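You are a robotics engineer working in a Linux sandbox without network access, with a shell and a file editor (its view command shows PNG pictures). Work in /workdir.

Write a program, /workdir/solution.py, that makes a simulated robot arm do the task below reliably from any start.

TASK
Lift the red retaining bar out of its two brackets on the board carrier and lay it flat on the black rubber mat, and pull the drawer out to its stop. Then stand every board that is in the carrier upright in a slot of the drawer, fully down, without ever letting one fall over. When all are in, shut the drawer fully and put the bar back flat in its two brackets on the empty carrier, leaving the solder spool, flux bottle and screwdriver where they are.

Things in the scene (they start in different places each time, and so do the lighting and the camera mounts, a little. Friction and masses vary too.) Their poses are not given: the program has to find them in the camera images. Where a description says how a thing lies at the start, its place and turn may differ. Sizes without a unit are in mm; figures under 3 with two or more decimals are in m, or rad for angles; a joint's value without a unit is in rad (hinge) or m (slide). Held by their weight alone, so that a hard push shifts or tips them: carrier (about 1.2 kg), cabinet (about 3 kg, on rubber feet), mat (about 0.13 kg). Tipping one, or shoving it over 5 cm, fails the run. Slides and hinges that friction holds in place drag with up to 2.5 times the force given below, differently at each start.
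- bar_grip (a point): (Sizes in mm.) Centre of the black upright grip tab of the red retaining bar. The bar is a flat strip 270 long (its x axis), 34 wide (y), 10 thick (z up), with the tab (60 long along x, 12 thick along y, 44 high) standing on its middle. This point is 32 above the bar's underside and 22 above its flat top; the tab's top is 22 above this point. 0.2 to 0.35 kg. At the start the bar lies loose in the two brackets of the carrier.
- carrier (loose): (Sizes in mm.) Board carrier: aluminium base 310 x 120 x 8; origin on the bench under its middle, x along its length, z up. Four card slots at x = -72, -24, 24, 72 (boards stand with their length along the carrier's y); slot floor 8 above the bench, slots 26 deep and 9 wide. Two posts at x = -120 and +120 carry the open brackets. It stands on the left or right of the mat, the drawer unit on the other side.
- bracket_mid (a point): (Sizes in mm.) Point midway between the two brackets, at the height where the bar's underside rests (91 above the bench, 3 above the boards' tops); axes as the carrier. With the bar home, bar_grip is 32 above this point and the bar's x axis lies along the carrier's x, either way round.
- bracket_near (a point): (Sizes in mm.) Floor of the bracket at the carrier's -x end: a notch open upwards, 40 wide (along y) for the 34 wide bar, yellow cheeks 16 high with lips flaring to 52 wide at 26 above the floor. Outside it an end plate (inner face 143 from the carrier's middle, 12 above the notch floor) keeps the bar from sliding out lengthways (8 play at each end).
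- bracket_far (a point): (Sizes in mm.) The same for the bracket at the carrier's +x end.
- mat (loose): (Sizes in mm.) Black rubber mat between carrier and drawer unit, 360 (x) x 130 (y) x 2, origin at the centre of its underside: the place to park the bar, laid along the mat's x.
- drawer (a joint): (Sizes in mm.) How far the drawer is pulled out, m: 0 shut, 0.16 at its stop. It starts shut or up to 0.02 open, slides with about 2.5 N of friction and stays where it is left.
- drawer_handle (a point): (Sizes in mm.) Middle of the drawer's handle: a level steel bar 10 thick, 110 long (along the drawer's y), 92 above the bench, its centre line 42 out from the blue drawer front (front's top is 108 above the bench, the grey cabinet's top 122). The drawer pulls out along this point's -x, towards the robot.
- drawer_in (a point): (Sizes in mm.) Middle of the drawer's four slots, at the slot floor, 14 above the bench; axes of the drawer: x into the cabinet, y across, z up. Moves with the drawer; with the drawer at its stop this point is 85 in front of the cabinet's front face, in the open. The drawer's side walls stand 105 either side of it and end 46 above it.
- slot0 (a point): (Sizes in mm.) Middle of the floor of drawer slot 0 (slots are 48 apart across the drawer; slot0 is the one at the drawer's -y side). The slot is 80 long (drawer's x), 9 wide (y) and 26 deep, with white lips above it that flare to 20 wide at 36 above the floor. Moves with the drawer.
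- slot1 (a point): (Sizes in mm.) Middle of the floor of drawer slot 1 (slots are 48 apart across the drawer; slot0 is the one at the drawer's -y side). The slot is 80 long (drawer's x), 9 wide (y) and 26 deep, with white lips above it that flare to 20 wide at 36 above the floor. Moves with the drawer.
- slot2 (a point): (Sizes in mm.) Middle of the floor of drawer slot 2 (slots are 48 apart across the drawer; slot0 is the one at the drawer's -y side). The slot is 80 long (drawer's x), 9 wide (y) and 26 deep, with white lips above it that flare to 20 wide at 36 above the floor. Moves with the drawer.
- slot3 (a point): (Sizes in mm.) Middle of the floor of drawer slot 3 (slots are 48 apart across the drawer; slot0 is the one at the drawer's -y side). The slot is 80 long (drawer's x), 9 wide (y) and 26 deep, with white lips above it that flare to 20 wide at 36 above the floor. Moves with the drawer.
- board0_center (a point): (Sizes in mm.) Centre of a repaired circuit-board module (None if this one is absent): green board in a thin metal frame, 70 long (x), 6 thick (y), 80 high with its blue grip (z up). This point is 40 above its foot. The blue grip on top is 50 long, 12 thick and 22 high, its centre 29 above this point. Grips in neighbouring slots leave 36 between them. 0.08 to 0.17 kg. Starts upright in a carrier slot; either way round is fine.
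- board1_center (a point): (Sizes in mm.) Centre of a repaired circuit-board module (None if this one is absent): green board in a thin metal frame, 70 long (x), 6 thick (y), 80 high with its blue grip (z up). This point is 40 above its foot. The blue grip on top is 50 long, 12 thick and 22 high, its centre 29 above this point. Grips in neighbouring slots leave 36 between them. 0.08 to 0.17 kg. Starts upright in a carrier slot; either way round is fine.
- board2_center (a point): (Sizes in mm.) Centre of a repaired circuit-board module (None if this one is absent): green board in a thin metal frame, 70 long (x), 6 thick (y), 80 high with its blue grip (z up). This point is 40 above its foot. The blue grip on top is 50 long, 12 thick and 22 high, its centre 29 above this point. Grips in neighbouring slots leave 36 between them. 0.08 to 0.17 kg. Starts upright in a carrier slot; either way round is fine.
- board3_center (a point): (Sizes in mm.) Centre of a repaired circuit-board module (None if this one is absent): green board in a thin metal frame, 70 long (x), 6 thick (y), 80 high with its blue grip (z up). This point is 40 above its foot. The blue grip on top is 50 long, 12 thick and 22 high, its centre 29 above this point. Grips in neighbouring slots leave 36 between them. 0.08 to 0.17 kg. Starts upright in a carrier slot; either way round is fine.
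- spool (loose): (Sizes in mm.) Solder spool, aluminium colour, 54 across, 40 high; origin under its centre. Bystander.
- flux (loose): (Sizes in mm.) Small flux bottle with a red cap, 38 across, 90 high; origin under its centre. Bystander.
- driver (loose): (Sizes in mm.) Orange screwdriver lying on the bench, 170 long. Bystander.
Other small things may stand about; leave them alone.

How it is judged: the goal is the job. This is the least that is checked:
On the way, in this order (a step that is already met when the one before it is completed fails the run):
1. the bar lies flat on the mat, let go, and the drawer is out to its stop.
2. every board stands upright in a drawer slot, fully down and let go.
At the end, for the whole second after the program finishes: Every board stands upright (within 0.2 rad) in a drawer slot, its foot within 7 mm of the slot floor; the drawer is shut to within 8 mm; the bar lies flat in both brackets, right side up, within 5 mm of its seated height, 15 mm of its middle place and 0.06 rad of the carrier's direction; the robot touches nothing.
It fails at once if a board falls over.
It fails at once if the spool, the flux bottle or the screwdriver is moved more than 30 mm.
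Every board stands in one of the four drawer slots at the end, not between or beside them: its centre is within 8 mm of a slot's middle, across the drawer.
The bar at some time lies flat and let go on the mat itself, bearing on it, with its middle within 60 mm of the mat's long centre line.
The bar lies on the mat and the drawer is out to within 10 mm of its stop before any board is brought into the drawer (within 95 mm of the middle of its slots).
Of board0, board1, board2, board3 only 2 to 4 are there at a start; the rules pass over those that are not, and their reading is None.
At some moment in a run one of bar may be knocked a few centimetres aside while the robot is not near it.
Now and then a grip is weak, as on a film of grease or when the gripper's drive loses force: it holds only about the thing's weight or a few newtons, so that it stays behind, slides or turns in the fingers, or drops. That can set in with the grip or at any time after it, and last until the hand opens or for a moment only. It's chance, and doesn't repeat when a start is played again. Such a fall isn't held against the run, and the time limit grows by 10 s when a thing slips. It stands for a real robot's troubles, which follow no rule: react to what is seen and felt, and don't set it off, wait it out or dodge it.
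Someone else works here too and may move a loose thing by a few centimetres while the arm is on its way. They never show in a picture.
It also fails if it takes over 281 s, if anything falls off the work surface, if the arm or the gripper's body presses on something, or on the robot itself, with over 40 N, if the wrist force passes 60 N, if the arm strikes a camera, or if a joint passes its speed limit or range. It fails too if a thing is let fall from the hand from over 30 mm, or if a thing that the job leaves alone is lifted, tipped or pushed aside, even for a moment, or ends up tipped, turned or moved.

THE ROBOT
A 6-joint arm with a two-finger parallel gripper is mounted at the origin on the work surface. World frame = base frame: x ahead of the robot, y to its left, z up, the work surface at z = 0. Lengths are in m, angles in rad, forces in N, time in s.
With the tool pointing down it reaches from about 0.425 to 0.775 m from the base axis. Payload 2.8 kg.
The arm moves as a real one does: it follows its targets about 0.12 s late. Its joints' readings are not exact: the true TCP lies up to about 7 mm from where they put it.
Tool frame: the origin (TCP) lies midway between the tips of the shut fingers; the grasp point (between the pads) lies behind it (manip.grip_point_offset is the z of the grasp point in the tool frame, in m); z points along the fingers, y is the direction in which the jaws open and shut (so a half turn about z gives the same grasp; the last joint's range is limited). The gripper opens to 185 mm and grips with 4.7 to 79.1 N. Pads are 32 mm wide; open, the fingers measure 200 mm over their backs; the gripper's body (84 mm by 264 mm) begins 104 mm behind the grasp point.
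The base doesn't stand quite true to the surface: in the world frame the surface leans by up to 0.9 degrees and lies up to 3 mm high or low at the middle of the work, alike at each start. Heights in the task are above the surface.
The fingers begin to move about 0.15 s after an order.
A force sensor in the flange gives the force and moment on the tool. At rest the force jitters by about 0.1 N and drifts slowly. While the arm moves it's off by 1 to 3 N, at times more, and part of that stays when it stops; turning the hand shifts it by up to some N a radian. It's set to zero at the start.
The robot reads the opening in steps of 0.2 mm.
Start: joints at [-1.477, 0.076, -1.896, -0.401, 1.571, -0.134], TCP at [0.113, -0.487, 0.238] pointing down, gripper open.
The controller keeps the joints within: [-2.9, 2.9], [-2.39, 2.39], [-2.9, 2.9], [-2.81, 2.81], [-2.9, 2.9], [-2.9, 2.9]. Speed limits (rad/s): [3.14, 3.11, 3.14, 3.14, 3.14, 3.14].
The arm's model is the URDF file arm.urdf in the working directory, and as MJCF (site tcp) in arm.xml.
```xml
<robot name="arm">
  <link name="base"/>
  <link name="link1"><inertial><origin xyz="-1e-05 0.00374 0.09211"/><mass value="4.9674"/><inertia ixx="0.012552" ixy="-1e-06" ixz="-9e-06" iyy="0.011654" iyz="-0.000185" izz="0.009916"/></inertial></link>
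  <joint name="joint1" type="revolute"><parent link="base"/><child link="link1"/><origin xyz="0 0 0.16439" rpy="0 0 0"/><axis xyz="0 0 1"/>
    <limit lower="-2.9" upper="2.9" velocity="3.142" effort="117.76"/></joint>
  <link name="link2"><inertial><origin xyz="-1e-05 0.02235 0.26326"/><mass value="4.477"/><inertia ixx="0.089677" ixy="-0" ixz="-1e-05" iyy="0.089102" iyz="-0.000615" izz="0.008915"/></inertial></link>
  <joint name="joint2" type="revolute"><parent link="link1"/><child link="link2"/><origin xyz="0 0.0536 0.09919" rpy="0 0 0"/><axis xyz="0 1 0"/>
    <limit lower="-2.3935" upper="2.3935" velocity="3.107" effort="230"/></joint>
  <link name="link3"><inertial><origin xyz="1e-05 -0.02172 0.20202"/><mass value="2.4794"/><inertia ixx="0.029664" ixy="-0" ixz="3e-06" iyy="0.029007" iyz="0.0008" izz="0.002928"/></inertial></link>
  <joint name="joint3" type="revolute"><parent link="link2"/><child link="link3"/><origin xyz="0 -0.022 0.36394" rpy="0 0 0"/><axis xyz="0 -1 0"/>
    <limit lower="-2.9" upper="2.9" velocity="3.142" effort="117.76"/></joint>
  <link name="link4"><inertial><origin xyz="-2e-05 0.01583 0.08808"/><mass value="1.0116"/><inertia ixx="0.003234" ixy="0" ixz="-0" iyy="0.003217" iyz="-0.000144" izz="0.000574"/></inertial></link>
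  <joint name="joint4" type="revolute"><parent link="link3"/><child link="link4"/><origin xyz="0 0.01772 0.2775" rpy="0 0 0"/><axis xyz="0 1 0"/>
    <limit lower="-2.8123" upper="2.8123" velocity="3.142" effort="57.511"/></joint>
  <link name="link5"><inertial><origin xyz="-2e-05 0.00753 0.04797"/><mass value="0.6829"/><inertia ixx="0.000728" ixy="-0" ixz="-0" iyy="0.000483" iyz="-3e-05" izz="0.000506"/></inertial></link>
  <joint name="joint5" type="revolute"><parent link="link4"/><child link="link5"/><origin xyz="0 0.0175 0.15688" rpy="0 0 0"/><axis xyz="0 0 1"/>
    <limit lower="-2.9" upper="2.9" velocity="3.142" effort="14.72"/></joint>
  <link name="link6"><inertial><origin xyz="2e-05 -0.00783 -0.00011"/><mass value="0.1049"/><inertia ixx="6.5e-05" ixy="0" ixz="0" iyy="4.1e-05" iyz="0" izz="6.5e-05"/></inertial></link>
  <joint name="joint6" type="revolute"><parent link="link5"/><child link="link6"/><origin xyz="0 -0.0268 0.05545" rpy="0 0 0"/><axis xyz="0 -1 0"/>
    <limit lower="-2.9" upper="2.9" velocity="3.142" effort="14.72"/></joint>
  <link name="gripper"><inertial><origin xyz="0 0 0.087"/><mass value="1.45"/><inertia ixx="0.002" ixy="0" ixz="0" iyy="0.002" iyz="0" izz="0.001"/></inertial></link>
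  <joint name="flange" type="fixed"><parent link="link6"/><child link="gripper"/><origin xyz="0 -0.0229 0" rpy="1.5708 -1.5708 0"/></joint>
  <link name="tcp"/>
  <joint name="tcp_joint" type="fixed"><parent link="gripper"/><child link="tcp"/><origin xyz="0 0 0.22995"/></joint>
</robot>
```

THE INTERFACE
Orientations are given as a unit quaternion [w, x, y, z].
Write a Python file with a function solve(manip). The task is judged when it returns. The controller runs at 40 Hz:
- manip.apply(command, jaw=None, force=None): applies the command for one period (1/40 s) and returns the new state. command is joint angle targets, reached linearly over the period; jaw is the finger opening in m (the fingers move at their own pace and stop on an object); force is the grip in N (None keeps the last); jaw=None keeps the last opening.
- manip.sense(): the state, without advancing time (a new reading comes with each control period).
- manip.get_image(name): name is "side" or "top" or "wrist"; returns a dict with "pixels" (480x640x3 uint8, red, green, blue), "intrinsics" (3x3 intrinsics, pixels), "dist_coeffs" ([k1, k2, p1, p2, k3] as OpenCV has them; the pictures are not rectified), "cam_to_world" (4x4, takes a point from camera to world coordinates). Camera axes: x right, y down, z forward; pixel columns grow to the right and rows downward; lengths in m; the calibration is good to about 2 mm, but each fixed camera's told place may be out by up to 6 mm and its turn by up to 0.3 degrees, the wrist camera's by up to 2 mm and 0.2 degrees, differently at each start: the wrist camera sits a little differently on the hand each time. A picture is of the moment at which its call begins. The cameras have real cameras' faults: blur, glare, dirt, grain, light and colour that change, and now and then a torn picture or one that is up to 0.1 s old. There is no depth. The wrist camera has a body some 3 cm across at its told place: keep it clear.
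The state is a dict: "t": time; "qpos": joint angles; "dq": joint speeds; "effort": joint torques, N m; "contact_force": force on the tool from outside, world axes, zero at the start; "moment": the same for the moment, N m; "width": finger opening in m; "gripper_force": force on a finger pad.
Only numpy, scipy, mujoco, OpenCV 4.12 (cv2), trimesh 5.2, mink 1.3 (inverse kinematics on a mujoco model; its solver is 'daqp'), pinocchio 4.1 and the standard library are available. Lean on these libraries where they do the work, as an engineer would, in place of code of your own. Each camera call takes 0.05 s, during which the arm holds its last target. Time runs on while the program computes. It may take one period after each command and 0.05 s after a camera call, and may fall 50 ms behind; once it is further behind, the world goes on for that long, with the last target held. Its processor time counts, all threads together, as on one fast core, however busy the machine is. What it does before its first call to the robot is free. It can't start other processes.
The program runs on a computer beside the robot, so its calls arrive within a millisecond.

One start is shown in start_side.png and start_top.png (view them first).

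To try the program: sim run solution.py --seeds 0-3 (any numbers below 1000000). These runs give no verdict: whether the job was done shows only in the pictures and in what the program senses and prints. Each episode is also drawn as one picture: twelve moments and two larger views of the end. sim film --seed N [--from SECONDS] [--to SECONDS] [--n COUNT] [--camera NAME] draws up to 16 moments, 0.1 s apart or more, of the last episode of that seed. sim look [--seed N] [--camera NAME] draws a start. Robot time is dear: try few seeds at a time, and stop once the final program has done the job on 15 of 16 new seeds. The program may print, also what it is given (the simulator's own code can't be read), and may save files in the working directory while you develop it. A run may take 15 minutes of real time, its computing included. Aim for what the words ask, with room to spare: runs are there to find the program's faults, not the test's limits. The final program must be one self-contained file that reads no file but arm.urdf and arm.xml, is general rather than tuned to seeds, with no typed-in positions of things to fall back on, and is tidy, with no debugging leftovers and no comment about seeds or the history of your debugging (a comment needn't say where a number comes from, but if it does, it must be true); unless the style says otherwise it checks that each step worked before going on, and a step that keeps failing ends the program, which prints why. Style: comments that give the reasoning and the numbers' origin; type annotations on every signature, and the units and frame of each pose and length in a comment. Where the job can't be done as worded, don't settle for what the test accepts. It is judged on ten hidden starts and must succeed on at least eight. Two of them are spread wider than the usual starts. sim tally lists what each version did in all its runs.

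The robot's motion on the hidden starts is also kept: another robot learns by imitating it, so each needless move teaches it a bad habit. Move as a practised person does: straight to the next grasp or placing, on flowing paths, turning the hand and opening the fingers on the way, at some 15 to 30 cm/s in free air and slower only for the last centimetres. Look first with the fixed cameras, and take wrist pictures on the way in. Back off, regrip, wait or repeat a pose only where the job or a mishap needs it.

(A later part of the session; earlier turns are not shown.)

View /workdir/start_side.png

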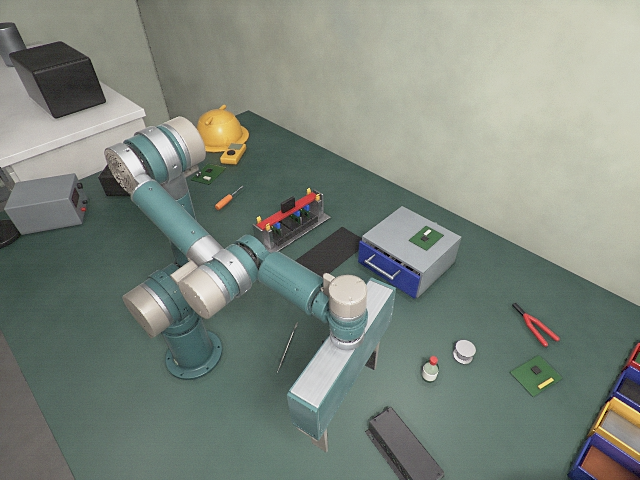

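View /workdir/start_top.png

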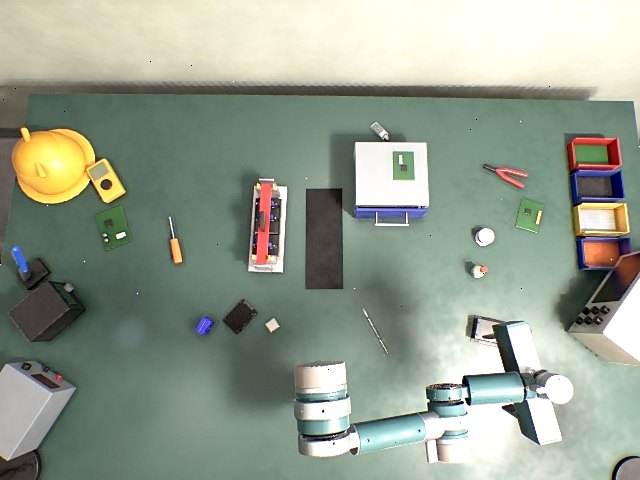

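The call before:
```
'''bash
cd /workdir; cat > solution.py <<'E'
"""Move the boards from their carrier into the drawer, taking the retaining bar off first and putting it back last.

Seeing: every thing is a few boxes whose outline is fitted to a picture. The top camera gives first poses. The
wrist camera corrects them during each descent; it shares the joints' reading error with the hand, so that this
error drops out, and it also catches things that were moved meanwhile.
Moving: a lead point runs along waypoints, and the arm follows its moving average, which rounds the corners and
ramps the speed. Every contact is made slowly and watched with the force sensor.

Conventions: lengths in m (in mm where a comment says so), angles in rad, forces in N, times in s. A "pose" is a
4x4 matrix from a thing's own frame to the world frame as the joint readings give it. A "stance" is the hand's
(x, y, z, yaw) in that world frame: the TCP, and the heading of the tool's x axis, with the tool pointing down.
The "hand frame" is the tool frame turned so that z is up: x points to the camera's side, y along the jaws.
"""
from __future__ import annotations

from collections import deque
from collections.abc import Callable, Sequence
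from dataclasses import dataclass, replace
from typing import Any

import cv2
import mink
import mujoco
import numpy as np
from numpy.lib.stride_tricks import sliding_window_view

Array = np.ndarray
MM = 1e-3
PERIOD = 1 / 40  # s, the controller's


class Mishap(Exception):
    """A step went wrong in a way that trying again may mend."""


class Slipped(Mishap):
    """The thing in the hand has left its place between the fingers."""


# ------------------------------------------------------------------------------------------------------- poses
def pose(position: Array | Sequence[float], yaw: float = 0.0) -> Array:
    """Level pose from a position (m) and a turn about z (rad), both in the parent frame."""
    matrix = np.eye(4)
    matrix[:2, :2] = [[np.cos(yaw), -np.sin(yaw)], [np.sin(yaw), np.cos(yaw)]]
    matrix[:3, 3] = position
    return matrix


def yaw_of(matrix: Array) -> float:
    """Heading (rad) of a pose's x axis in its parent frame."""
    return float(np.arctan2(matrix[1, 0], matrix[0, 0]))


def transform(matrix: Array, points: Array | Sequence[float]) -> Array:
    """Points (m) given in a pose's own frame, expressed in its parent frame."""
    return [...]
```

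        seen = ((pixels > 4) & (pixels < np.array(self.pixels.shape[1::-1]) - 5)).all(1)
        for screen, place in self.screens:
            local = np.linalg.inv(place)
            seen &= ~screen.hides(transform(local, self.eye), transform(local, points), 1.5 * MM)
        return seen

    def outline(self, shape: Shape, place: Array) -> Array:
        """Indices of the shape's edge points that would show if it stood at a world pose."""
        eye = transform(np.linalg.inv(place), self.eye)
        index = np.flatnonzero(np.einsum("ij,ij->i", eye - shape.points, shape.outward) * shape.facing >= 0)
        index = index[~shape.hides(eye, shape.points[index], -0.2 * MM)]
        return index[self.shows(transform(place, shape.points[index]))]


@dataclass
class Fit:
    """A shape fitted to a picture."""
    pose: Array  # world, m
    support: float = 0.0  # share of the outline in view that lies on edges of the picture
    slide: float = 0.0  # m, shift of the sliding blocks along the shape's x


def search(picture: Picture, shape: Shape, guess: Array, reach: tuple[float, float], turn: float, cell: float) -> Array:
    """Best world pose of a shape within reach (m, along the guess's x and y) and turn (rad) of a guessed one.

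    The picture is warped to a plan view (`cell` m per pixel) at the height of each group of edges. There a shift
    of the shape is a shift of pixels, so all places are scored at once. Each edge point's vote is capped, so that
    a whole faint outline beats a piece of a strong one.
    """
    index = picture.outline(shape, guess)
    if not len(index):
        return guess
    index = index[::1 + len(index) // 160]
    points, outward = shape.points[index], shape.outward[index]
    radius = np.linalg.norm(points[:, :2], axis=1).max()
    steps = np.ceil(np.array(reach) / cell).astype(int)
    half = steps + int(radius / cell) + 2
    layers, layer_of = np.unique(np.c_[points[:, 2], shape.colour[index]], axis=0, return_inverse=True)
    votes = []  # four maps a layer: how well each pixel suits an edge facing -x, +x, -y, +y
    for height, colour in layers:
        plan = np.array([[cell, 0, -half[0] * cell], [0, cell, -half[1] * cell], [0, 0, height], [0, 0, 1]])
        view = cv2.warpPerspective(picture.pixels, picture.projection @ guess @ plan, tuple(2 * half + 1),
                                   flags=cv2.INTER_LINEAR | cv2.WARP_INVERSE_MAP, borderMode=cv2.BORDER_REPLICATE)
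        view = cv2.transform(view, CONTRASTS[None, int(colour)])
        for along_x in (1, 0):
            slope = cv2.Sobel(view, cv2.CV_32F, along_x, 1 - along_x, scale=0.25)
            slope = (100 * slope / (np.abs(slope) + 20)).astype(np.int8)
            votes += [slope, -slope]
    windows = sliding_window_view(np.array(votes), tuple(2 * steps[::-1] + 1), axis=(1, 2))
    vote_map = 4 * layer_of + 2 * (outward[:, 1] != 0) + (outward.sum(1) > 0)
    # A slight preference for the guess settles directions that the picture says nothing about.
    across, along = np.ogrid[-1:1:(2 * steps[1] + 1) * 1j, -1:1:(2 * steps[0] + 1) * 1j]
    preference = 1 - 0.05 * np.hypot(across, along)
    best_score, best = -np.inf, guess
    for yaw in np.linspace(-turn, turn, 2 * int(np.ceil(turn * radius / (1.5 * cell))) + 1):
        cells = np.rint(transform(pose((0, 0, 0), yaw), points)[:, :2] / cell).astype(int) + half - steps
        score = windows[vote_map, cells[:, 1], cells[:, 0]].sum(0, dtype=np.int16) * preference
        row, column = np.unravel_index(score.argmax(), score.shape)
        if score[row, column] > best_score:
            best_score = score[row, column]
            best = guess @ pose(((column - steps[0]) * cell, (row - steps[1]) * cell, 0), yaw)
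    return best


def find_edges(picture: Picture, pixels: Array, normals: Array, colours: Array, span: int) -> tuple[Array, Array]:
    """How far out along its normal each point's edge lies (pixels, within +-span), and how clear it is (0 to 1)."""
    offsets = np.arange(-span - 3, span + 4)
    profile = np.einsum("nkc,nc->nk", picture.sample(pixels[:, None] + offsets[:, None] * normals[:, None]),
                        CONTRASTS[colours])
    # The edge is the steepest fall of the part's contrast on the way out, nearer ones preferred.
    fall = np.maximum(profile[:, :-2] - profile[:, 2:], 0)
    peak = 2 + (fall[:, 2:-2] * (1 - 0.5 * (offsets[3:-3] / span) ** 2)).argmax(1)
    around = np.take_along_axis(fall, peak[:, None] + np.arange(-2, 3), 1)
    strength = around[:, 2]
    crest = np.maximum(around - 0.5 * strength[:, None], 0) + 1e-6  # its centroid gives the fraction of a pixel
    return offsets[1 + peak] + crest @ np.arange(-2, 3) / crest.sum(1), np.clip((strength - 3) / 9, 0, 1)


def refine(picture: Picture, shape: Shape, guess: Array, freedom: Sequence[float],
           spans: Sequence[int] = (9, 5, 3)) -> Fit:
    """Fit a shape's outline to the picture's edges, looking for them within shrinking spans (pixels).

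    Gauss-Newton from a guessed world pose. Beside the pose there are two unknowns: by how many pixels blur and
    overexposure swell the outline, and the shift (m) of the sliding blocks.
    """
    prior = np.diag(1 / np.r_[freedom, 0.4, 0.008] ** 2)
    state, fit = np.zeros(8), Fit(guess)
    for span in spans:
        index = picture.outline(shape, fit.pose)
        if len(index) < 8:
            return Fit(guess)
        points, outward = shape.points[index] + np.outer(shape.slides[index], (fit.slide, 0, 0)), shape.outward[index]
        camera = picture.projection @ fit.pose
        image = points @ camera[:, :3].T + camera[:, 3]
        pixels = image[:, :2] / image[:, 2:]
        slope = (camera[None, :2, :3] - pixels[:, :, None] * camera[2, :3]) / image[:, 2, None, None]  # pixels per m
        along = np.einsum("nij,nj->ni", slope, np.cross(outward, (0, 0, 1)))
        normals = along[:, ::-1] * (1, -1) / np.linalg.norm(along, axis=1, keepdims=True)
        normals *= np.sign(np.einsum("ni,nij,nj->n", normals, slope, outward))[:, None]
        found, trust = find_edges(picture, pixels, normals, shape.colour[index], span)
        gap = found - state[6]

        pull = np.einsum("ni,nij->nj", normals, slope)
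        jacobian = np.c_[pull, np.cross(points, pull), np.ones(len(index)), pull[:, 0] * shape.slides[index]]
        step = np.zeros(8)
        for scale in np.geomspace(span / 2, 0.7, 5):  # Cauchy weights, tightened bit by bit, shed false edges
            weighted = jacobian.T * trust / (1 + ((gap - jacobian @ step) / scale) ** 2)
            step = np.linalg.solve(weighted @ jacobian + prior, weighted @ gap - prior @ state)
        state += step
        change = pose(step[:3])
        change[:3, :3] = cv2.Rodrigues(step[3:6])[0]
        fit = Fit(fit.pose @ change, float(np.mean((np.abs(gap - jacobian @ step) < 1.5) & (trust > 0.3))), state[7])
    return fit


def track(picture: Picture, shape: Shape, last: Array, freedom: Sequence[float], turn: float = 0.2) -> Fit:
    """Fit a thing in a wrist picture at its last world pose or, if that is clearly better, up to 75 mm from it."""
    last = pose(last[:3, 3], yaw_of(last))
    stayed = refine(picture, shape, last, freedom)
    moved = refine(picture, shape, search(picture, shape, last, (0.075, 0.075), turn, 0.003), freedom)
    return moved if moved.support > stayed.support + 0.03 else stayed


def blueness(picture: Picture, board: Array) -> float | None:
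    """How blue the top of the grip would be for a board at a world pose; None if that place is hidden."""
    points = transform(board, [(x * MM, y * MM, 0.080) for x in (-22, -20, -10, 0, 10, 20, 22) for y in (-2, 2)])
    points = points[picture.shows(points)]
    if not len(points):
        return None
    return float(np.percentile(picture.sample(picture.project(points)[None])[0] @ CONTRASTS[BLUE], 70))


# ------------------------------------------------------------------------------------------------------ moving
FREE_SPEED, LIFT_SPEED, LOOK_SPEED, NEAR_SPEED, SLOT_SPEED, TOUCH_SPEED = 0.28, 0.2, 0.12, 0.07, 0.05, 0.014  # m/s
TURN_SPEED = 1.4  # rad/s of yaw; with the base's turning added, the last joint stays under its 3.14
OPEN = 0.038  # m: leaves the fingers about 14 mm clear of both a grip and its neighbours, or handle and drawer front
TOOL_DOWN = np.diag([1.0, -1.0, -1.0, 1.0])  # between the hand frame and the tool frame, either way
LEVER = 0.26  # m from the force sensor to where things touch, between the fingers (0.22) and a board's foot (0.29)


class Arm:
    """Smooth, force-watched motion of the hand, pointing down, along a route of stances."""

    def __init__(self, manip: Any, model: mujoco.MjModel) -> None:
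        self.manip = manip
        self.state = manip.sense()
        self.measured = mink.Configuration(model, self.state["qpos"])
        self.commanded = mink.Configuration(model, self.state["qpos"])
        self.limits = [mink.ConfigurationLimit(model)]
        self.task = mink.FrameTask("tcp", "site", position_cost=1.0, orientation_cost=1.0)
        self.smoothing = np.hanning(17)[1:-1] / np.hanning(17).sum()  # weights over 0.375 s of the trail
        self.trail = np.tile(self.stance(), (len(self.smoothing), 1))  # the lead point's last stances, newest last
        self.route: deque[tuple[Array, float]] = deque()  # stances ahead, each with the speed (m/s) towards it
        self.forces: deque[Array] = deque([self.force()], maxlen=16)  # N, world, the last 0.4 s
        self.jaw, self.grip = OPEN, 20.0  # m, N
        self.holding: float | None = None  # m, thickness of the thing in the hand
        self.behind = 0  # periods that the lead point has to make up after a picture

    def hand(self) -> Array:
        """World pose of the hand frame, from the joint readings."""
        self.measured.update(self.state["qpos"])
        return self.measured.get_transform_frame_to_world("tcp", "site").as_matrix() @ TOOL_DOWN

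    def stance(self) -> Array:
        """Where the hand is (world; m, rad)."""
        return stance_of(self.hand())

    def bound_for(self) -> Array:
        """Where the route ends (world; m, rad)."""
        return (self.route[-1][0] if self.route else self.trail[-1]).copy()

    def force(self) -> Array:
        """Force on the tool (N, world) with the sensor's offset. Sideways the moment gives it with far less noise."""
        moment = self.state["moment"]
        return np.array([-moment[1] / LEVER, moment[0] / LEVER, self.state["contact_force"][2]])

    def jump(self) -> Array:
        """Change of force (N, world) against 0.2 to 0.4 s ago: shows a contact but not the sensor's wandering."""
        return self.forces[-1] - np.mean(list(self.forces)[:8], axis=0)

    def go(self, stance: Array, speed: float) -> None:
        """Add a straight move at a speed (m/s) to the route."""
        self.route.append((np.array(stance), speed))

    def swing(self, goal: Array) -> None:
        """Add an arch from the route's end to a stance, turning the hand on the way."""
        start = self.bound_for()
        distance = np.linalg.norm(goal[:2] - start[:2])
        top = max(start[2], goal[2], min(start[2], goal[2]) + min(0.06, 0.3 * distance))
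        nearest = min(np.hypot(*start[:2]), np.hypot(*goal[:2]), 0.42)  # m; don't cut close past the base
        for u in np.linspace(0, 1, 21)[1:]:  # cubic Bezier curve, its inner control points above its ends
            point = start + (goal - start) * u * u * (3 - 2 * u)
            point[2] = (1 - u) ** 3 * start[2] + 3 * u * (1 - u) * top + u ** 3 * goal[2]
            point[:2] *= max(1.0, nearest / np.hypot(*point[:2]))
            self.go(point, FREE_SPEED)

    def shift(self, offset: Array) -> None:
        """Move the present target and the whole route by an offset (m, world)."""
        self.trail[:, :3] += offset
        for stance, _ in self.route:
            stance[:3] += offset

    def halt(self) -> None:
        """Stop at once. The targets run ahead of the arm, so they are taken back to where it is."""
        self.route.clear()
        self.trail[:] = self.stance()

    def resting(self) -> bool:
        """Whether the targets have come to the end of the route."""
        return not self.route and np.ptp(self.trail, axis=0).max() < 1e-6

    def _advance(self) -> None:
        """Move the lead point along the route for one period."""
        lead, time = self.trail[-1], PERIOD
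        while self.route and time > 0:
            goal, speed = self.route[0]
            needed = max(np.linalg.norm(goal[:3] - lead[:3]) / speed, abs(goal[3] - lead[3]) / TURN_SPEED)
            lead = self.route.popleft()[0] if needed <= time else lead + (goal - lead) * time / needed
            time -= needed
        self.trail = np.vstack([self.trail[1:], lead])

    def step(self) -> None:
        """Run one control period; stop and raise if the hand hits something or loses what it holds."""
        for _ in range(1 + self.behind):
            self._advance()
        self.behind = 0
        target = self.smoothing @ self.trail
        self.task.set_target(mink.SE3.from_matrix(pose(target[:3], target[3]) @ TOOL_DOWN))
        for _ in range(2):
            velocity = mink.solve_ik(self.commanded, [self.task], 1.0, "daqp", damping=1e-5, limits=self.limits)
            self.commanded.integrate_inplace(velocity, 1.0)
        if np.linalg.norm(self.task.compute_error(self.commanded)) > 0.003:
            self.halt()
            self.commanded.update(self.state["qpos"])
            raise Mishap("the place is out of the arm's reach")
        self.state = self.manip.apply(self.commanded.q, jaw=self.jaw, force=self.grip)
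        self.forces.append(self.force())
        if self.holding is not None and abs(self.state["width"] - self.holding) > 0.004:
            self.halt()
            self.holding, self.jaw = None, OPEN
            raise Slipped("the grip was lost")
        if self.route and np.linalg.norm(self.jump()) > 22:  # N; the arm's own accelerations give under 10
            self.halt()
            raise Mishap("the hand ran into something")

    def wait(self, duration: float) -> None:
        """Follow the route, if there is one, for a time (s)."""
        for _ in range(round(duration / PERIOD)):
            self.step()

    def run(self, until: Callable[[], bool]) -> None:
        """Follow the route until a condition holds or the route is done."""
        while not (self.resting() or until()):
            self.step()

    def feel(self, met: Callable[[], bool], give: Array | None = None) -> bool:
        """Follow the route to its end, or halt when `met` says so and return True.

        `give` (3x3, world) projects on the directions in which the hand yields to force. At 1 mm/s per N the
        stiff arm, 0.12 s late as it is, does not ring.
        """
        tare = np.mean(list(self.forces)[-4:], axis=0)
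        while not self.resting():
            self.step()
            if met():
                self.halt()
                return True
            if give is not None:
                push = give @ (self.forces[-1] - tare)
                size = np.linalg.norm(push)
                if size > 1.5:  # N, above the sensor's wandering
                    self.shift(push / size * min(size - 1.5, 8.0) * MM * PERIOD)
        return False

    def shoot(self, camera: str) -> dict[str, Any]:
        """Take a picture. That holds the targets for two periods; one is made up before it and one after."""
        self.behind += 1
        self.step()
        shot = self.manip.get_image(camera)
        self.behind = 1
        return shot

    def close(self, thickness: float, grip: float) -> None:
        """Shut the fingers with a force (N) and check that they hold something of a thickness (m)."""
        self.jaw, self.grip = 0.0, grip
        widths = deque(maxlen=3)
        for _ in range(round(1.2 / PERIOD)):
            self.step()
            widths.append(self.state["width"])
            if widths[0] < thickness + 0.006 and len(widths) == 3 and np.ptp(widths) < 0.0005:
                break
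        if abs(widths[-1] - thickness) > 0.002:
            self.open()
            raise Mishap(f"the fingers shut to {widths[-1] / MM:.0f} mm instead of {thickness / MM:.0f} mm")
        self.holding = thickness

    def open(self) -> None:
        """Open the fingers and wait until they are well clear of what they held."""
        self.holding, self.jaw = None, OPEN
        for _ in range(round(1.0 / PERIOD)):
            self.step()
            if abs(self.state["width"] - OPEN) < 0.010:
                break


# --------------------------------------------------------------------------------------------------------- job
BAR_HOLD = 0.026  # m, TCP above the bar's underside: on the mat, the gripper's body then clears the cabinet by 20 mm
BOARD_HOLD = 0.062  # m, TCP above a board's foot: the pads cover 18 of the grip's 22 mm
HANDLE_HOLD = 0.014  # m, TCP below the handle's centre line
CLEAR = 0.135  # m, world z above cabinet (0.122) and brackets (0.117) for all that travels sideways
MARGIN = 0.012  # m above a thing down to which the hand may come before its place is confirmed
LOOK_RUN = 0.07  # m of straight descent, enough for two wrist pictures without stopping
BLUE_ENOUGH = 28.0  # a grip's blueness is well above this, the racks' well below
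TRIES = 5


class Job:
    """What is known of the scene, and the steps of the task."""

    def __init__(self, manip: Any, model: mujoco.MjModel) -> None:
        self.arm = Arm(manip, model)
        self.home = self.arm.stance()  # from here the arm hides nothing from the top camera
        self.bar = self.carrier = self.mat = self.drawer = np.eye(4)  # world poses
        self.opening = 0.01  # m, the drawer's
        self.bar_seated = True
        self.waiting: set[int] = set()  # carrier slots with a board
        self.stored: set[int] = set()  # drawer slots with a board
        self.board = np.eye(4)  # world pose of the board that is being fetched
        self.held: tuple[Shape, Array] | None = None  # what is in the hand, and its pose in the hand frame
        self.skews = [0.0]  # m along the jaws by which the wrist camera has misplaced things held midway in them

    # ---- looking
    def survey(self) -> None:
        """Find everything with the top camera, searching the part of the bench that the arm can work on."""
        def anywhere(shape: Shape, height: float) -> Fit:
            start = search(picture, shape, pose((0.62, 0, height)), (0.3, 0.54), 0.6, 0.005)
            return refine(picture, shape, start, FROM_AFAR, (4, 3, 2))

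        for _ in range(TRIES):
            picture = Picture(self.arm.shoot("top"))
            bar = anywhere(BAR, BAR_SEAT if self.bar_seated else MAT_TOP)
            picture.screens.append((BAR, bar.pose))
            fits = {"bar": bar, "mat": anywhere(MAT, 0), "drawer": anywhere(drawer_shape(self.opening), 0),
                    "carrier": refine(picture, CARRIER, bar.pose @ pose((0, 0, -BAR_SEAT)), FROM_AFAR, (4, 3, 2))
                    if self.bar_seated else anywhere(CARRIER, 0)}
            missing = [name for name, fit in fits.items() if fit.support < SURE]
            if not missing:
                self.bar, self.mat, self.drawer, self.carrier = (fit.pose for fit in fits.values())
                self.opening = float(np.clip(self.opening + fits["drawer"].slide, 0, DRAWER_STOP))
                return
        raise Mishap(f"the top camera does not show the {' or the '.join(missing)}")

    def wrist_picture(self) -> Picture:
        """A wrist picture with the fingers as screens, corrected for the camera's skew."""
        shot = dict(self.arm.shoot("wrist"))
        hand = self.arm.hand()
        shot["cam_to_world"] = pose(-np.median(self.skews) * hand[:3, 1]) @ shot["cam_to_world"]
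        return Picture(shot, [(finger_shape(self.arm.state["width"]), hand)], WRIST_ROWS)

    def carrier_slot(self, slot: int) -> Array:
        """World pose of a board in a carrier slot. Facing away from the drawer spares the last joint most turning."""
        side = np.sign(self.carrier[1, 3] - self.drawer[1, 3])
        return self.carrier @ pose((SLOTS[slot] * MM, 0, CARRIER_FLOOR), side * np.pi / 2)

    def drawer_slot(self, slot: int) -> Array:
        """World pose of a board in a drawer slot."""
        return self.drawer @ pose((0, SLOTS[slot] * MM, DRAWER_FLOOR))

    def see_carrier(self, picture: Picture) -> bool:
        """Update the carrier's pose and which of its slots hold boards."""
        fit = track(picture, CARRIER, self.carrier, LOOSE)
        if fit.support < SURE:
            return False
        self.bar = fit.pose @ relative(self.carrier, self.bar) if self.bar_seated else self.bar
        self.carrier = fit.pose
        return True

    def count_boards(self, picture: Picture) -> None:
        """Note, for each carrier slot in view, whether a blue grip stands in it."""
        for slot in range(len(SLOTS)):
            blue = blueness(picture, self.carrier_slot(slot))
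            if blue is not None:
                (self.waiting.add if blue > BLUE_ENOUGH else self.waiting.discard)(slot)

    def see_bar(self, picture: Picture) -> bool:
        """Update the bar's pose. Its narrow outline says little about height, which comes from what it lies on."""
        if self.bar_seated:
            if not self.see_carrier(picture):
                return False
            seat = self.carrier @ pose((0, 0, BAR_SEAT))
            fit = refine(picture, BAR, seat, AT_KNOWN_HEIGHT, (14, 7, 3))
        else:
            fit = track(picture, BAR, self.bar, AT_KNOWN_HEIGHT, turn=0.6)
        if fit.support < SURE:
            return False
        self.bar = fit.pose
        if self.bar_seated:
            picture.screens.append((BAR, self.bar))
            self.count_boards(picture)
        return True

    def see_mat(self, picture: Picture) -> bool:
        """Update the mat's pose."""
        fit = track(picture, MAT, self.mat, LOOSE)
        if fit.support >= SURE:
            self.mat = fit.pose
        return fit.support >= SURE

    def see_drawer(self, picture: Picture) -> bool:
        """Update the drawer's pose and opening."""
        picture.screens += [(BOARD, self.drawer_slot(slot)) for slot in self.stored]
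        fit = track(picture, drawer_shape(self.opening), self.drawer, LOOSE)
        if fit.support >= SURE:
            self.drawer, self.opening = fit.pose, float(np.clip(self.opening + fit.slide, 0, DRAWER_STOP))
        return fit.support >= SURE

    def see_next_board(self, picture: Picture) -> bool:
        """Update the pose of the next board. Across its slot the fingers centre it; along it, it has 5 mm play."""
        if not self.see_carrier(picture):
            return False
        self.count_boards(picture)
        if not self.waiting:
            raise Mishap("the board is no longer in the carrier")
        slot = self.carrier_slot(min(self.waiting))
        fit = refine(picture, BOARD, slot, ALONG_SLOT, (12, 6, 3))
        self.board = slot @ pose((np.clip(relative(slot, fit.pose)[0, 3], -0.006, 0.006), 0, 0))
        return fit.support >= SURE

    def see_in_hand(self) -> Fit:
        """The held thing's pose in the hand frame, as the camera sees it."""
        picture, hand = self.wrist_picture(), self.arm.hand()
        shape, place = self.held
        fit = refine(picture, shape, hand @ place, IN_JAWS, (12, 6, 3))
        return replace(fit, pose=relative(hand, fit.pose))

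    # ---- basic moves
    def hang(self) -> float:
        """How far (m) the held thing reaches below the TCP."""
        return -self.held[1][2, 3] if self.held else 0.0

    def rise(self, height: float) -> None:
        """Add a move straight up to a world z (m) to the route, unless it ends above that."""
        end = self.arm.bound_for()
        if end[2] < height:
            self.arm.go(at_height(end, height), LIFT_SPEED)

    def travel(self, goal: Array, gate: float) -> None:
        """Swing to above a stance, leaving room to look before the gate (m above it); returns while still moving."""
        self.rise(CLEAR + self.hang())
        self.arm.swing(at_height(goal, max(goal[2] + gate + LOOK_RUN, CLEAR + self.hang())))
        self.arm.run(lambda: not self.arm.route)

    def home_in(self, aim: Callable[[], Array], see: Callable[[Picture], bool], gate: float, name: str) -> Array:
        """Come down towards the gate (m above the stance that `aim` gives) until two wrist pictures agree on it.

        A torn or stale picture then cannot mislead. Returns that stance, with the hand still on its way.
        """
        arm, previous = self.arm, None
        arm.go(aim() + (0, 0, gate, 0), LOOK_SPEED)
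        arm.wait(0.25)  # the swing's sideways speed dies away
        for _ in range(14):
            picture = self.wrist_picture()
            if self.held:
                picture.screens.append((self.held[0], arm.hand() @ self.held[1]))
            seen = see(picture)
            arm.route.clear()
            if seen:
                goal, here = aim(), arm.stance()
                if np.linalg.norm(goal[:2] - arm.trail[-1, :2]) > 0.012:  # it was moved: cross over before going down
                    arm.go(at_height(goal, max(here[2], goal[2] + gate)), LIFT_SPEED)
                arm.go(goal + (0, 0, gate, 0), LOOK_SPEED)
                if (previous is not None and np.all(np.abs(goal - previous) < (0.0015, 0.0015, 0.003, 0.015))
                        and np.linalg.norm(goal[:2] - here[:2]) < 0.012):
                    return goal
                previous = goal
            arm.wait(0.1)
        raise Mishap(f"the wrist camera does not show the {name} clearly")

    def grasp(self, goal: Array, thickness: float, grip: float) -> None:
        """Lower the open hand to a stance and grip a thing of a thickness (m) with a force (N)."""
        self.arm.run(lambda: not self.arm.route)
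        self.arm.go(goal, NEAR_SPEED)
        if self.arm.feel(lambda: self.arm.jump()[2] > 6):
            raise Mishap("a finger came down on something")
        self.arm.close(thickness, grip)

    def lift(self, shape: Shape, place: Array) -> None:
        """Lift the gripped thing from its world pose; set it back if it slides in the fingers."""
        arm, start = self.arm, self.arm.stance()
        self.held = (shape, pose(relative(arm.hand(), place)[:3, 3] * (1, 0, 1)))  # the jaws centre and align it
        gripped = self.see_in_hand()
        if shape is BOARD and gripped.support >= SURE:
            self.skews.append(np.median(self.skews) + gripped.pose[1, 3])
        # Slowly while it is between guides: speeding up, the arm strays enough to drag the carrier along.
        arm.go(start + (0, 0, SLOT_DEPTH + 0.004, 0), NEAR_SPEED)
        self.rise(max(CLEAR + self.hang(), start[2] + 0.05))
        arm.run(lambda: arm.stance()[2] > start[2] + 0.010)
        lifted = self.see_in_hand()
        if min(gripped.support, lifted.support) >= SURE and gripped.pose[2, 3] - lifted.pose[2, 3] > 0.004:
            arm.halt()
            arm.go(start, SLOT_SPEED)
            arm.feel(lambda: arm.jump()[2] > 4)
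            arm.open()
            raise Slipped("it slid in the fingers")

    def lower(self, goal: Array, doubt: float) -> float:
        """Lower the held thing until it bears, expected at a stance within a doubt (m); returns the height left (m)."""
        arm = self.arm
        arm.go(goal + (0, 0, doubt, 0), SLOT_SPEED)
        arm.go(goal - (0, 0, doubt + 0.002, 0), TOUCH_SPEED)
        arm.feel(lambda: arm.jump()[2] > 4, give=np.diag([1.0, 1.0, 0.0]))
        return arm.stance()[2] - goal[2]

    def let_go(self) -> None:
        """Open the hand on a thing that has been set down."""
        self.held = None
        self.arm.open()

    # ---- the bar
    def pick_bar(self) -> None:
        """Take the bar by its tab, wherever it lies."""
        def aim() -> Array:
            return stance_of(self.bar @ pose((0, 0, BAR_HOLD)))

        gate = 0.054 - BAR_HOLD + MARGIN  # the tab's top is 54 mm above the underside
        self.travel(aim(), gate)
        self.grasp(self.home_in(aim, self.see_bar, gate, "bar"), TAB_WIDTH, 25.0)
        self.lift(BAR, self.bar)

    def lay_bar(self, place: Callable[[], Array], see: Callable[[Picture], bool], walls: float, name: str) -> None:
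        """Lay the held bar at a world pose that has walls of a height (m) round it, and check that it lies there."""
        def aim() -> Array:
            return stance_of(place() @ np.linalg.inv(self.held[1]))

        arm = self.arm
        self.travel(aim(), walls + MARGIN)
        self.bar_seated = False
        goal = self.home_in(aim, see, walls + MARGIN, name)
        left = self.lower(goal, 0.004)
        if left > 0.006:  # if it has turned in the fingers, one end is down first: pressing on lays it flat
            tare = arm.force()[2] - arm.jump()[2]
            arm.go(goal, TOUCH_SPEED)
            arm.feel(lambda: arm.force()[2] - tare > 16)
            left = arm.stance()[2] - goal[2]
        if left > 0.022:  # more than it can have slid in the fingers
            raise Mishap(f"the bar is caught {left / MM:.0f} mm above the {name}")
        self.bar = place()
        self.let_go()
        self.rise(max(CLEAR, goal[2] + 0.09))
        arm.run(lambda: arm.stance()[2] > goal[2] + 0.03)  # from here the bar's far end is in view
        self.check(lambda picture: self.bar_lies_at(picture, place()), f"the bar does not lie right in the {name}")

    def bar_lies_at(self, picture: Picture, place: Array) -> bool:
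        """Whether the bar lies at a world pose, within the play that it has in the brackets."""
        fit = refine(picture, BAR, place, AT_KNOWN_HEIGHT, (14, 7, 3))
        off = stance_of(relative(place, fit.pose))
        if fit.support >= SURE:
            self.bar = fit.pose
        return fit.support >= SURE and bool(np.all(np.abs(off) < (0.012, 0.006, 0.005, 0.04)))

    def check(self, good: Callable[[Picture], bool], complaint: str) -> None:
        """Raise unless a wrist picture passes a test; one bad picture is no reason to."""
        for _ in range(3):
            if good(self.wrist_picture()):
                return
            self.arm.wait(0.1)
        raise Mishap(complaint)

    def park_bar(self) -> None:
        """Move the bar to the middle of the mat."""
        if not self.held:
            self.pick_bar()
        self.lay_bar(lambda: self.mat @ pose((0, 0, MAT_TOP)), self.see_mat, 0.0, "mat")

    def return_bar(self) -> None:
        """Move the bar into the brackets."""
        if not self.held:
            self.pick_bar()
        self.lay_bar(lambda: self.carrier @ pose((0, 0, BAR_SEAT)), self.see_carrier, 0.027, "brackets")
        self.bar_seated = True

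    # ---- the drawer
    def slide_drawer(self, opening: float) -> None:
        """Take the handle and slide the drawer to its end at an opening (m)."""
        def aim() -> Array:
            # Turned as for the boards in the carrier, unless that would take the last joint near its limit.
            stance = stance_of(self.drawer @ pose(HANDLE)) - (0, 0, HANDLE_HOLD, 0)
            outermost = transform(self.drawer, (HANDLE[0] + self.opening - DRAWER_STOP, 0, 0))
            turn = np.sign(self.carrier[1, 3] - self.drawer[1, 3]) * np.pi / 2
            stance[3] += turn if abs(np.arctan2(outermost[1], outermost[0]) - stance[3] - turn) < 2.6 else -turn
            return stance

        arm, gate = self.arm, 0.108 - HANDLE[2] + HANDLE_HOLD + MARGIN  # the drawer front is the highest thing near
        self.travel(aim(), gate)
        self.grasp(self.home_in(aim, self.see_drawer, gate, "drawer"), HANDLE_WIDTH, 15.0)

        start, stroke = arm.stance(), abs(opening - self.opening)
        sense = 1.0 if opening > self.opening else -1.0
        way = -sense * pose((0, 0, 0), yaw_of(self.drawer))[:, 0]  # world, as a change of stance
        tare, drags = np.mean(list(arm.forces)[-3:], axis=0), []

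        def at_end() -> bool:
            # The cabinet can slide at 9 N, not much above the drawer's drag, so the end shows only as a small step.
            drag, done = (tare - arm.force()) @ way[:3], (arm.stance() - start) @ way
            if 0.01 < done < stroke - 0.015:
                drags.append(drag)
            return drag > (np.median(drags[-20:]) + 2 if drags and done >= stroke - 0.015 else 16)

        arm.go(start + way * max(stroke - 0.005, 0), 0.15)
        arm.go(start + way * (stroke + 0.007), 0.02)
        try:
            arm.feel(at_end, give=np.eye(3) - np.outer(way[:3], way[:3]))
        finally:
            done = (arm.stance() - start) @ way
            self.drawer = pose(way[:3] * done) @ self.drawer
            self.opening = float(np.clip(self.opening + sense * done, 0, DRAWER_STOP))
        arm.open()

    def open_drawer(self) -> None:
        """Pull the drawer to its stop. The top camera checks that when the hand has gone on to the first board."""
        self.slide_drawer(DRAWER_STOP)
        self.travel_to_board()
        for _ in range(3):
            fit = refine(Picture(self.arm.shoot("top")), drawer_shape(self.opening), self.drawer, FROM_AFAR, (6, 4, 2))
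            if fit.support >= SURE and self.opening + fit.slide > DRAWER_STOP - 0.006:
                return
        raise Mishap("the drawer is not out to its stop")

    def shut_drawer(self) -> None:
        """Push the drawer shut, and check the gap as the hand leaves."""
        self.slide_drawer(0.0)
        height = self.arm.stance()[2]
        self.rise(CLEAR + 0.04)
        self.arm.run(lambda: self.arm.stance()[2] > height + 0.02)
        self.check(lambda picture: self.see_drawer(picture) and self.opening < 0.004, "the drawer is not shut")

    # ---- the boards
    BOARD_GATE = 0.080 - BOARD_HOLD + MARGIN

    def aim_at_board(self) -> Array:
        """The stance for gripping the next board."""
        return stance_of(self.board @ pose((0, 0, BOARD_HOLD)))

    def travel_to_board(self) -> None:
        """Swing to above the next board, unless the hand is already bound for there."""
        self.board = self.carrier_slot(min(self.waiting, default=0))
        if np.linalg.norm(self.aim_at_board() - at_height(self.arm.bound_for(), self.aim_at_board()[2])) > 1e-6:
            self.travel(self.aim_at_board(), self.BOARD_GATE)

    def pick_board(self) -> None:
        """Lift the next board out of the carrier."""
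        self.travel_to_board()
        self.grasp(self.home_in(self.aim_at_board, self.see_next_board, self.BOARD_GATE, "board"), TAB_WIDTH, 20.0)
        self.lift(BOARD, self.board)

    def stands_in(self, picture: Picture, slot: int) -> bool:
        """Whether a board stands in a drawer slot; leaning on the slot's wall takes its grip up to 8 mm aside."""
        place = self.drawer_slot(slot)
        fit = refine(picture, BOARD, place, ALONG_SLOT, (16, 7, 3))
        return fit.support >= SURE and bool(np.all(np.abs(relative(place, fit.pose)[:2, 3]) < 0.010))

    def store_board(self) -> None:
        """Move the next board to the free drawer slot nearest the carrier."""
        def aim() -> Array:
            # Aim the foot at the slot's mouth, where the fit is surest, and go straight down from there.
            mouth = self.drawer_slot(slot) @ pose((0, 0, SLOT_DEPTH))
            return stance_of(pose(mouth[:3, 3] - (0, 0, SLOT_DEPTH), yaw_of(mouth)) @ np.linalg.inv(self.held[1]))

        if not self.held:
            self.pick_board()
        slot = min(set(range(len(SLOTS))) - self.stored,
                   key=lambda free: abs(self.drawer_slot(free)[1, 3] - self.carrier[1, 3]))
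        gate = 0.037 + MARGIN  # the lips end 37 mm above the slot's floor
        self.travel(aim(), gate)
        goal = self.home_in(aim, self.see_drawer, gate, "drawer's slots")
        left = self.lower(goal, 0.003)
        if left > SLOT_DEPTH - 0.005:  # any lower, the foot is in the slot, on its floor if the board has slid
            raise Mishap(f"the board is caught {left / MM:.0f} mm above the slot's floor")
        self.let_go()
        self.rise(CLEAR)
        self.check(lambda picture: self.stands_in(picture, slot), "the board does not stand in its slot")
        self.stored.add(slot)
        self.waiting.remove(min(self.waiting))

    # ---- the whole
    def attempt(self, name: str, step: Callable[[], None]) -> None:
        """Do a step, trying again after a mishap."""
        for _ in range(TRIES):
            try:
                return step()
            except Mishap as mishap:
                print(f"{self.arm.state['t']:.1f} s, {name}: {mishap}")
                if self.arm.holding is None:
                    self.let_go()
        raise RuntimeError(f"could not {name} in {TRIES} tries")

    def run(self) -> None:
        """Do the whole task."""
        self.attempt("find the things", self.survey)
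        self.attempt("park the bar", self.park_bar)
        self.attempt("open the drawer", self.open_drawer)
        while self.waiting:
            self.attempt("store a board", self.store_board)
        self.attempt("shut the drawer", self.shut_drawer)
        self.attempt("put the bar back", self.return_bar)
        self.arm.run(lambda: False)


def solve(manip: Any) -> None:
    """Do the task with the given robot; print why if it has to be given up."""
    cv2.setNumThreads(1)  # all threads' time counts, and these pictures are too small to gain from more
    job = Job(manip, mujoco.MjModel.from_xml_path("arm.xml"))
    try:
        job.run()
        print(f"Done: {len(job.stored)} boards stored, drawer shut, bar back in its brackets.")
    except RuntimeError as error:
        print(f"Giving up: {error}.")
E
cat > dev/rec.py <<'E'

# ---- development recorder (not part of the solution)
import pickle as _pk, sys as _sys, time as _time
_solve, _refine, _blue = solve, refine, blueness
_L = dict(log=[], ims=[], fits=[], ev=[], blue=[])
class _Rec:
    def __init__(s, m): s.m = m; s.s = m.sense()
    def sense(s): return s.m.sense()
    def apply(s, q, jaw=None, force=None):
        s.s = s.m.apply(q, jaw=jaw, force=force); _L['log'].append((np.array(q), s.s, jaw)); return s.s
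    def get_image(s, n):
        im = s.m.get_image(n); f = _sys._getframe(2); tag = []
        while f and len(tag) < 4: tag.append(f.f_code.co_name); f = f.f_back
        _L['ims'].append(dict(im, cam=n, s=s.s, tag='<'.join(tag))); return im
def refine(picture, shape, guess, freedom, spans=(9, 5, 3)):
    f = _refine(picture, shape, guess, freedom, spans)
    name = next((k for k in ('BAR', 'MAT', 'CARRIER', 'BOARD') if globals()[k] is shape), 'DRAWER')
    _L['fits'].append(dict(im=len(_L['ims']) - 1, name=name, guess=guess, freedom=freedom, spans=spans, pose=f.pose, support=f.support, slide=f.slide, shape=shape.__dict__ if name == 'DRAWER' else None, screens=[(s.boxes, T) for s, T in picture.screens], eye=picture.eye)); return f
def blueness(p, b):
    v = _blue(p, b); _L['blue'].append((len(_L['ims']) - 1, v)); return v
def _wrap(n):
    fn = getattr(Job, n)
    def w(self, *a, **k):
        t = self.arm.state['t']; r = fn(self, *a, **k); _L['ev'].append((n, t, self.arm.state['t'], r, self.opening, self.arm.stance(), list(self.skews))); return r
    setattr(Job, n, w)
for _n in ('lower', 'home_in', 'slide_drawer', 'grasp', 'see_in_hand', 'travel'): _wrap(_n)
def solve(manip):
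    try: _solve(_Rec(manip))
    finally:
        _L['ev'] = [(e[0], e[1], e[2], (e[3].pose, e[3].support) if isinstance(e[3], Fit) else e[3], *e[4:]) for e in _L['ev']]
        k = int(abs(_L['ims'][0]['cam_to_world'][0, 3]) * 1e7); _pk.dump(_L, open(f'data/run_{k}.pkl', 'wb')); print('saved', k)
E
cat > dev/go.sh <<'E'
cd /workdir; cat solution.py dev/rec.py > dev/trial.py; sim run dev/trial.py --seeds $1
E
cat > dev/an.py <<'E'
import sys; sys.path.insert(0,'/workdir/dev'); sys.path.insert(0,'/workdir')
from u import *; from mont import mont
import solution as S, glob
def load(k): return pickle.load(open(f'/workdir/data/run_{k}.pkl','rb'))
def shp(f):
    if f['shape'] is None: return getattr(S,f['name'])
    s=S.Shape.__new__(S.Shape); s.__dict__=f['shape']; return s
def pic(L,f):
    im=dict(L['ims'][f['im']]); T=im['cam_to_world'].copy(); T[:3,3]=f['eye']; im['cam_to_world']=T; sc=[]
    for b,T in f['screens']:
        s=S.Shape.__new__(S.Shape); s.boxes=b; sc.append((s,T))
    return S.Picture(im,sc,S.WRIST_ROWS if im['cam']=='wrist' else 480)
def st(T): return '%6.1f %6.1f %6.1f %7.4f'%(*T[:3,3]*1e3,S.yaw_of(T))
def report(L,a=0,b=1e9):
    R=[]
    for i,im in enumerate(L['ims']):
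        F={}
        for f in L['fits']:
            if f['im']==i and (f['name'] not in F or f['support']>F[f['name']]['support']+.03): F[f['name']]=f
        bl=[None if v is None else round(v) for j,v in L['blue'] if j==i]
        R.append((im['s']['t'],'#%d z%3.0f %s '%(i,fk(im['s']['qpos'])[2,3]*1e3,im['tag'].split('<')[1][:8])+' | '.join('%s %s s%.2f'%(n[:4],st(f['pose']),f['support'])+(' sl%.1f'%(f['slide']*1e3) if n=='DRAWER' else '') for n,f in F.items())+(' %s'%bl if bl else '')))
    for n,t0,t1,r,op,stn,sk in L['ev']:
        if n=='lower': R.append((t1,'   LOWER left %.1f'%(r*1e3)))
        if n=='slide_drawer': R.append((t1,'   SLIDE opening %.1f'%(op*1e3)))
        if n=='see_in_hand': R.append((t1+.001,'   INHAND %s s%.2f'%(st(r[0]),r[1])))
    for t,s in sorted(R):
        if a<=t<=b: print('%6.2f'%t,s)
def overlay(L,i):
    im=L['ims'][i]; v=im['pixels'][...,::-1].copy(); F={}
    if im['cam']!='wrist': v=cv2.undistort(v,im['intrinsics'],im['dist_coeffs'])
    for f in L['fits']:
        if f['im']==i and (f['name'] not in F or f['support']>F[f['name']]['support']+.03): F[f['name']]=f
    for f in F.values():
        p=pic(L,f); s=shp(f); idx=p.outline(s,f['pose'])
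        for a in p.project(S.transform(f['pose'],s.points[idx]+np.outer(s.slides[idx],(f['slide'],0,0)))): cv2.circle(v,tuple(np.rint(a*16).astype(int)),14,(255,0,255),-1,cv2.LINE_AA,4)
    cv2.putText(v,'#%d %.1f '%(i,im['s']['t'])+' '.join('%s %.2f'%(n,f['support']) for n,f in F.items()),(5,470),0,.6,(0,255,255),2); return v
def trace(L,a,b,k=1):
    for qc,s,jaw in [l for l in L['log'] if a<=l[1]['t']<=b][::k]:
        p=fk(s['qpos'])[:3,3]*1e3; m=s['moment']
        print('%.3f'%s['t'],p.round(1),(fk(qc)[:3,3]*1e3-p).round(1),np.array([-m[1]/.26,m[0]/.26,s['contact_force'][2]]).round(1),'w %.1f f %.1f'%(s['width']*1e3,s['gripper_force']))
if __name__=='__main__':
    L=load(sys.argv[1]); c=sys.argv[2] if len(sys.argv)>2 else 'r'; A=[float(x) for x in sys.argv[3:]]
    if c=='r': report(L,*A)
    if c=='t': trace(L,A[0],A[1],int(A[2]) if len(A)>2 else 1)
    if c=='i': cv2.imwrite('/tmp/m.png',mont([overlay(L,int(i)) for i in A],min(3,len(A))))
E
bash dev/go.sh 0
```

```text
seed 0: ran (73.38 s, 1.13 s of it while the program computed)
  peaks (forces smoothed over 0.04 s; joint_speed as a share of its limit): {'wrist_N': 11.2, 'joint_speed': 0.49}; upsets: ['bar knocked at 48.3 s']
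  printed:
    28.8 s, store a board: the grip was lost
    Done: 4 boards stored, drawer shut, bar back in its brackets.
    saved 2364031
seed 0 drawn, picture: /workdir/pics/film_28_0.png
1 run
```

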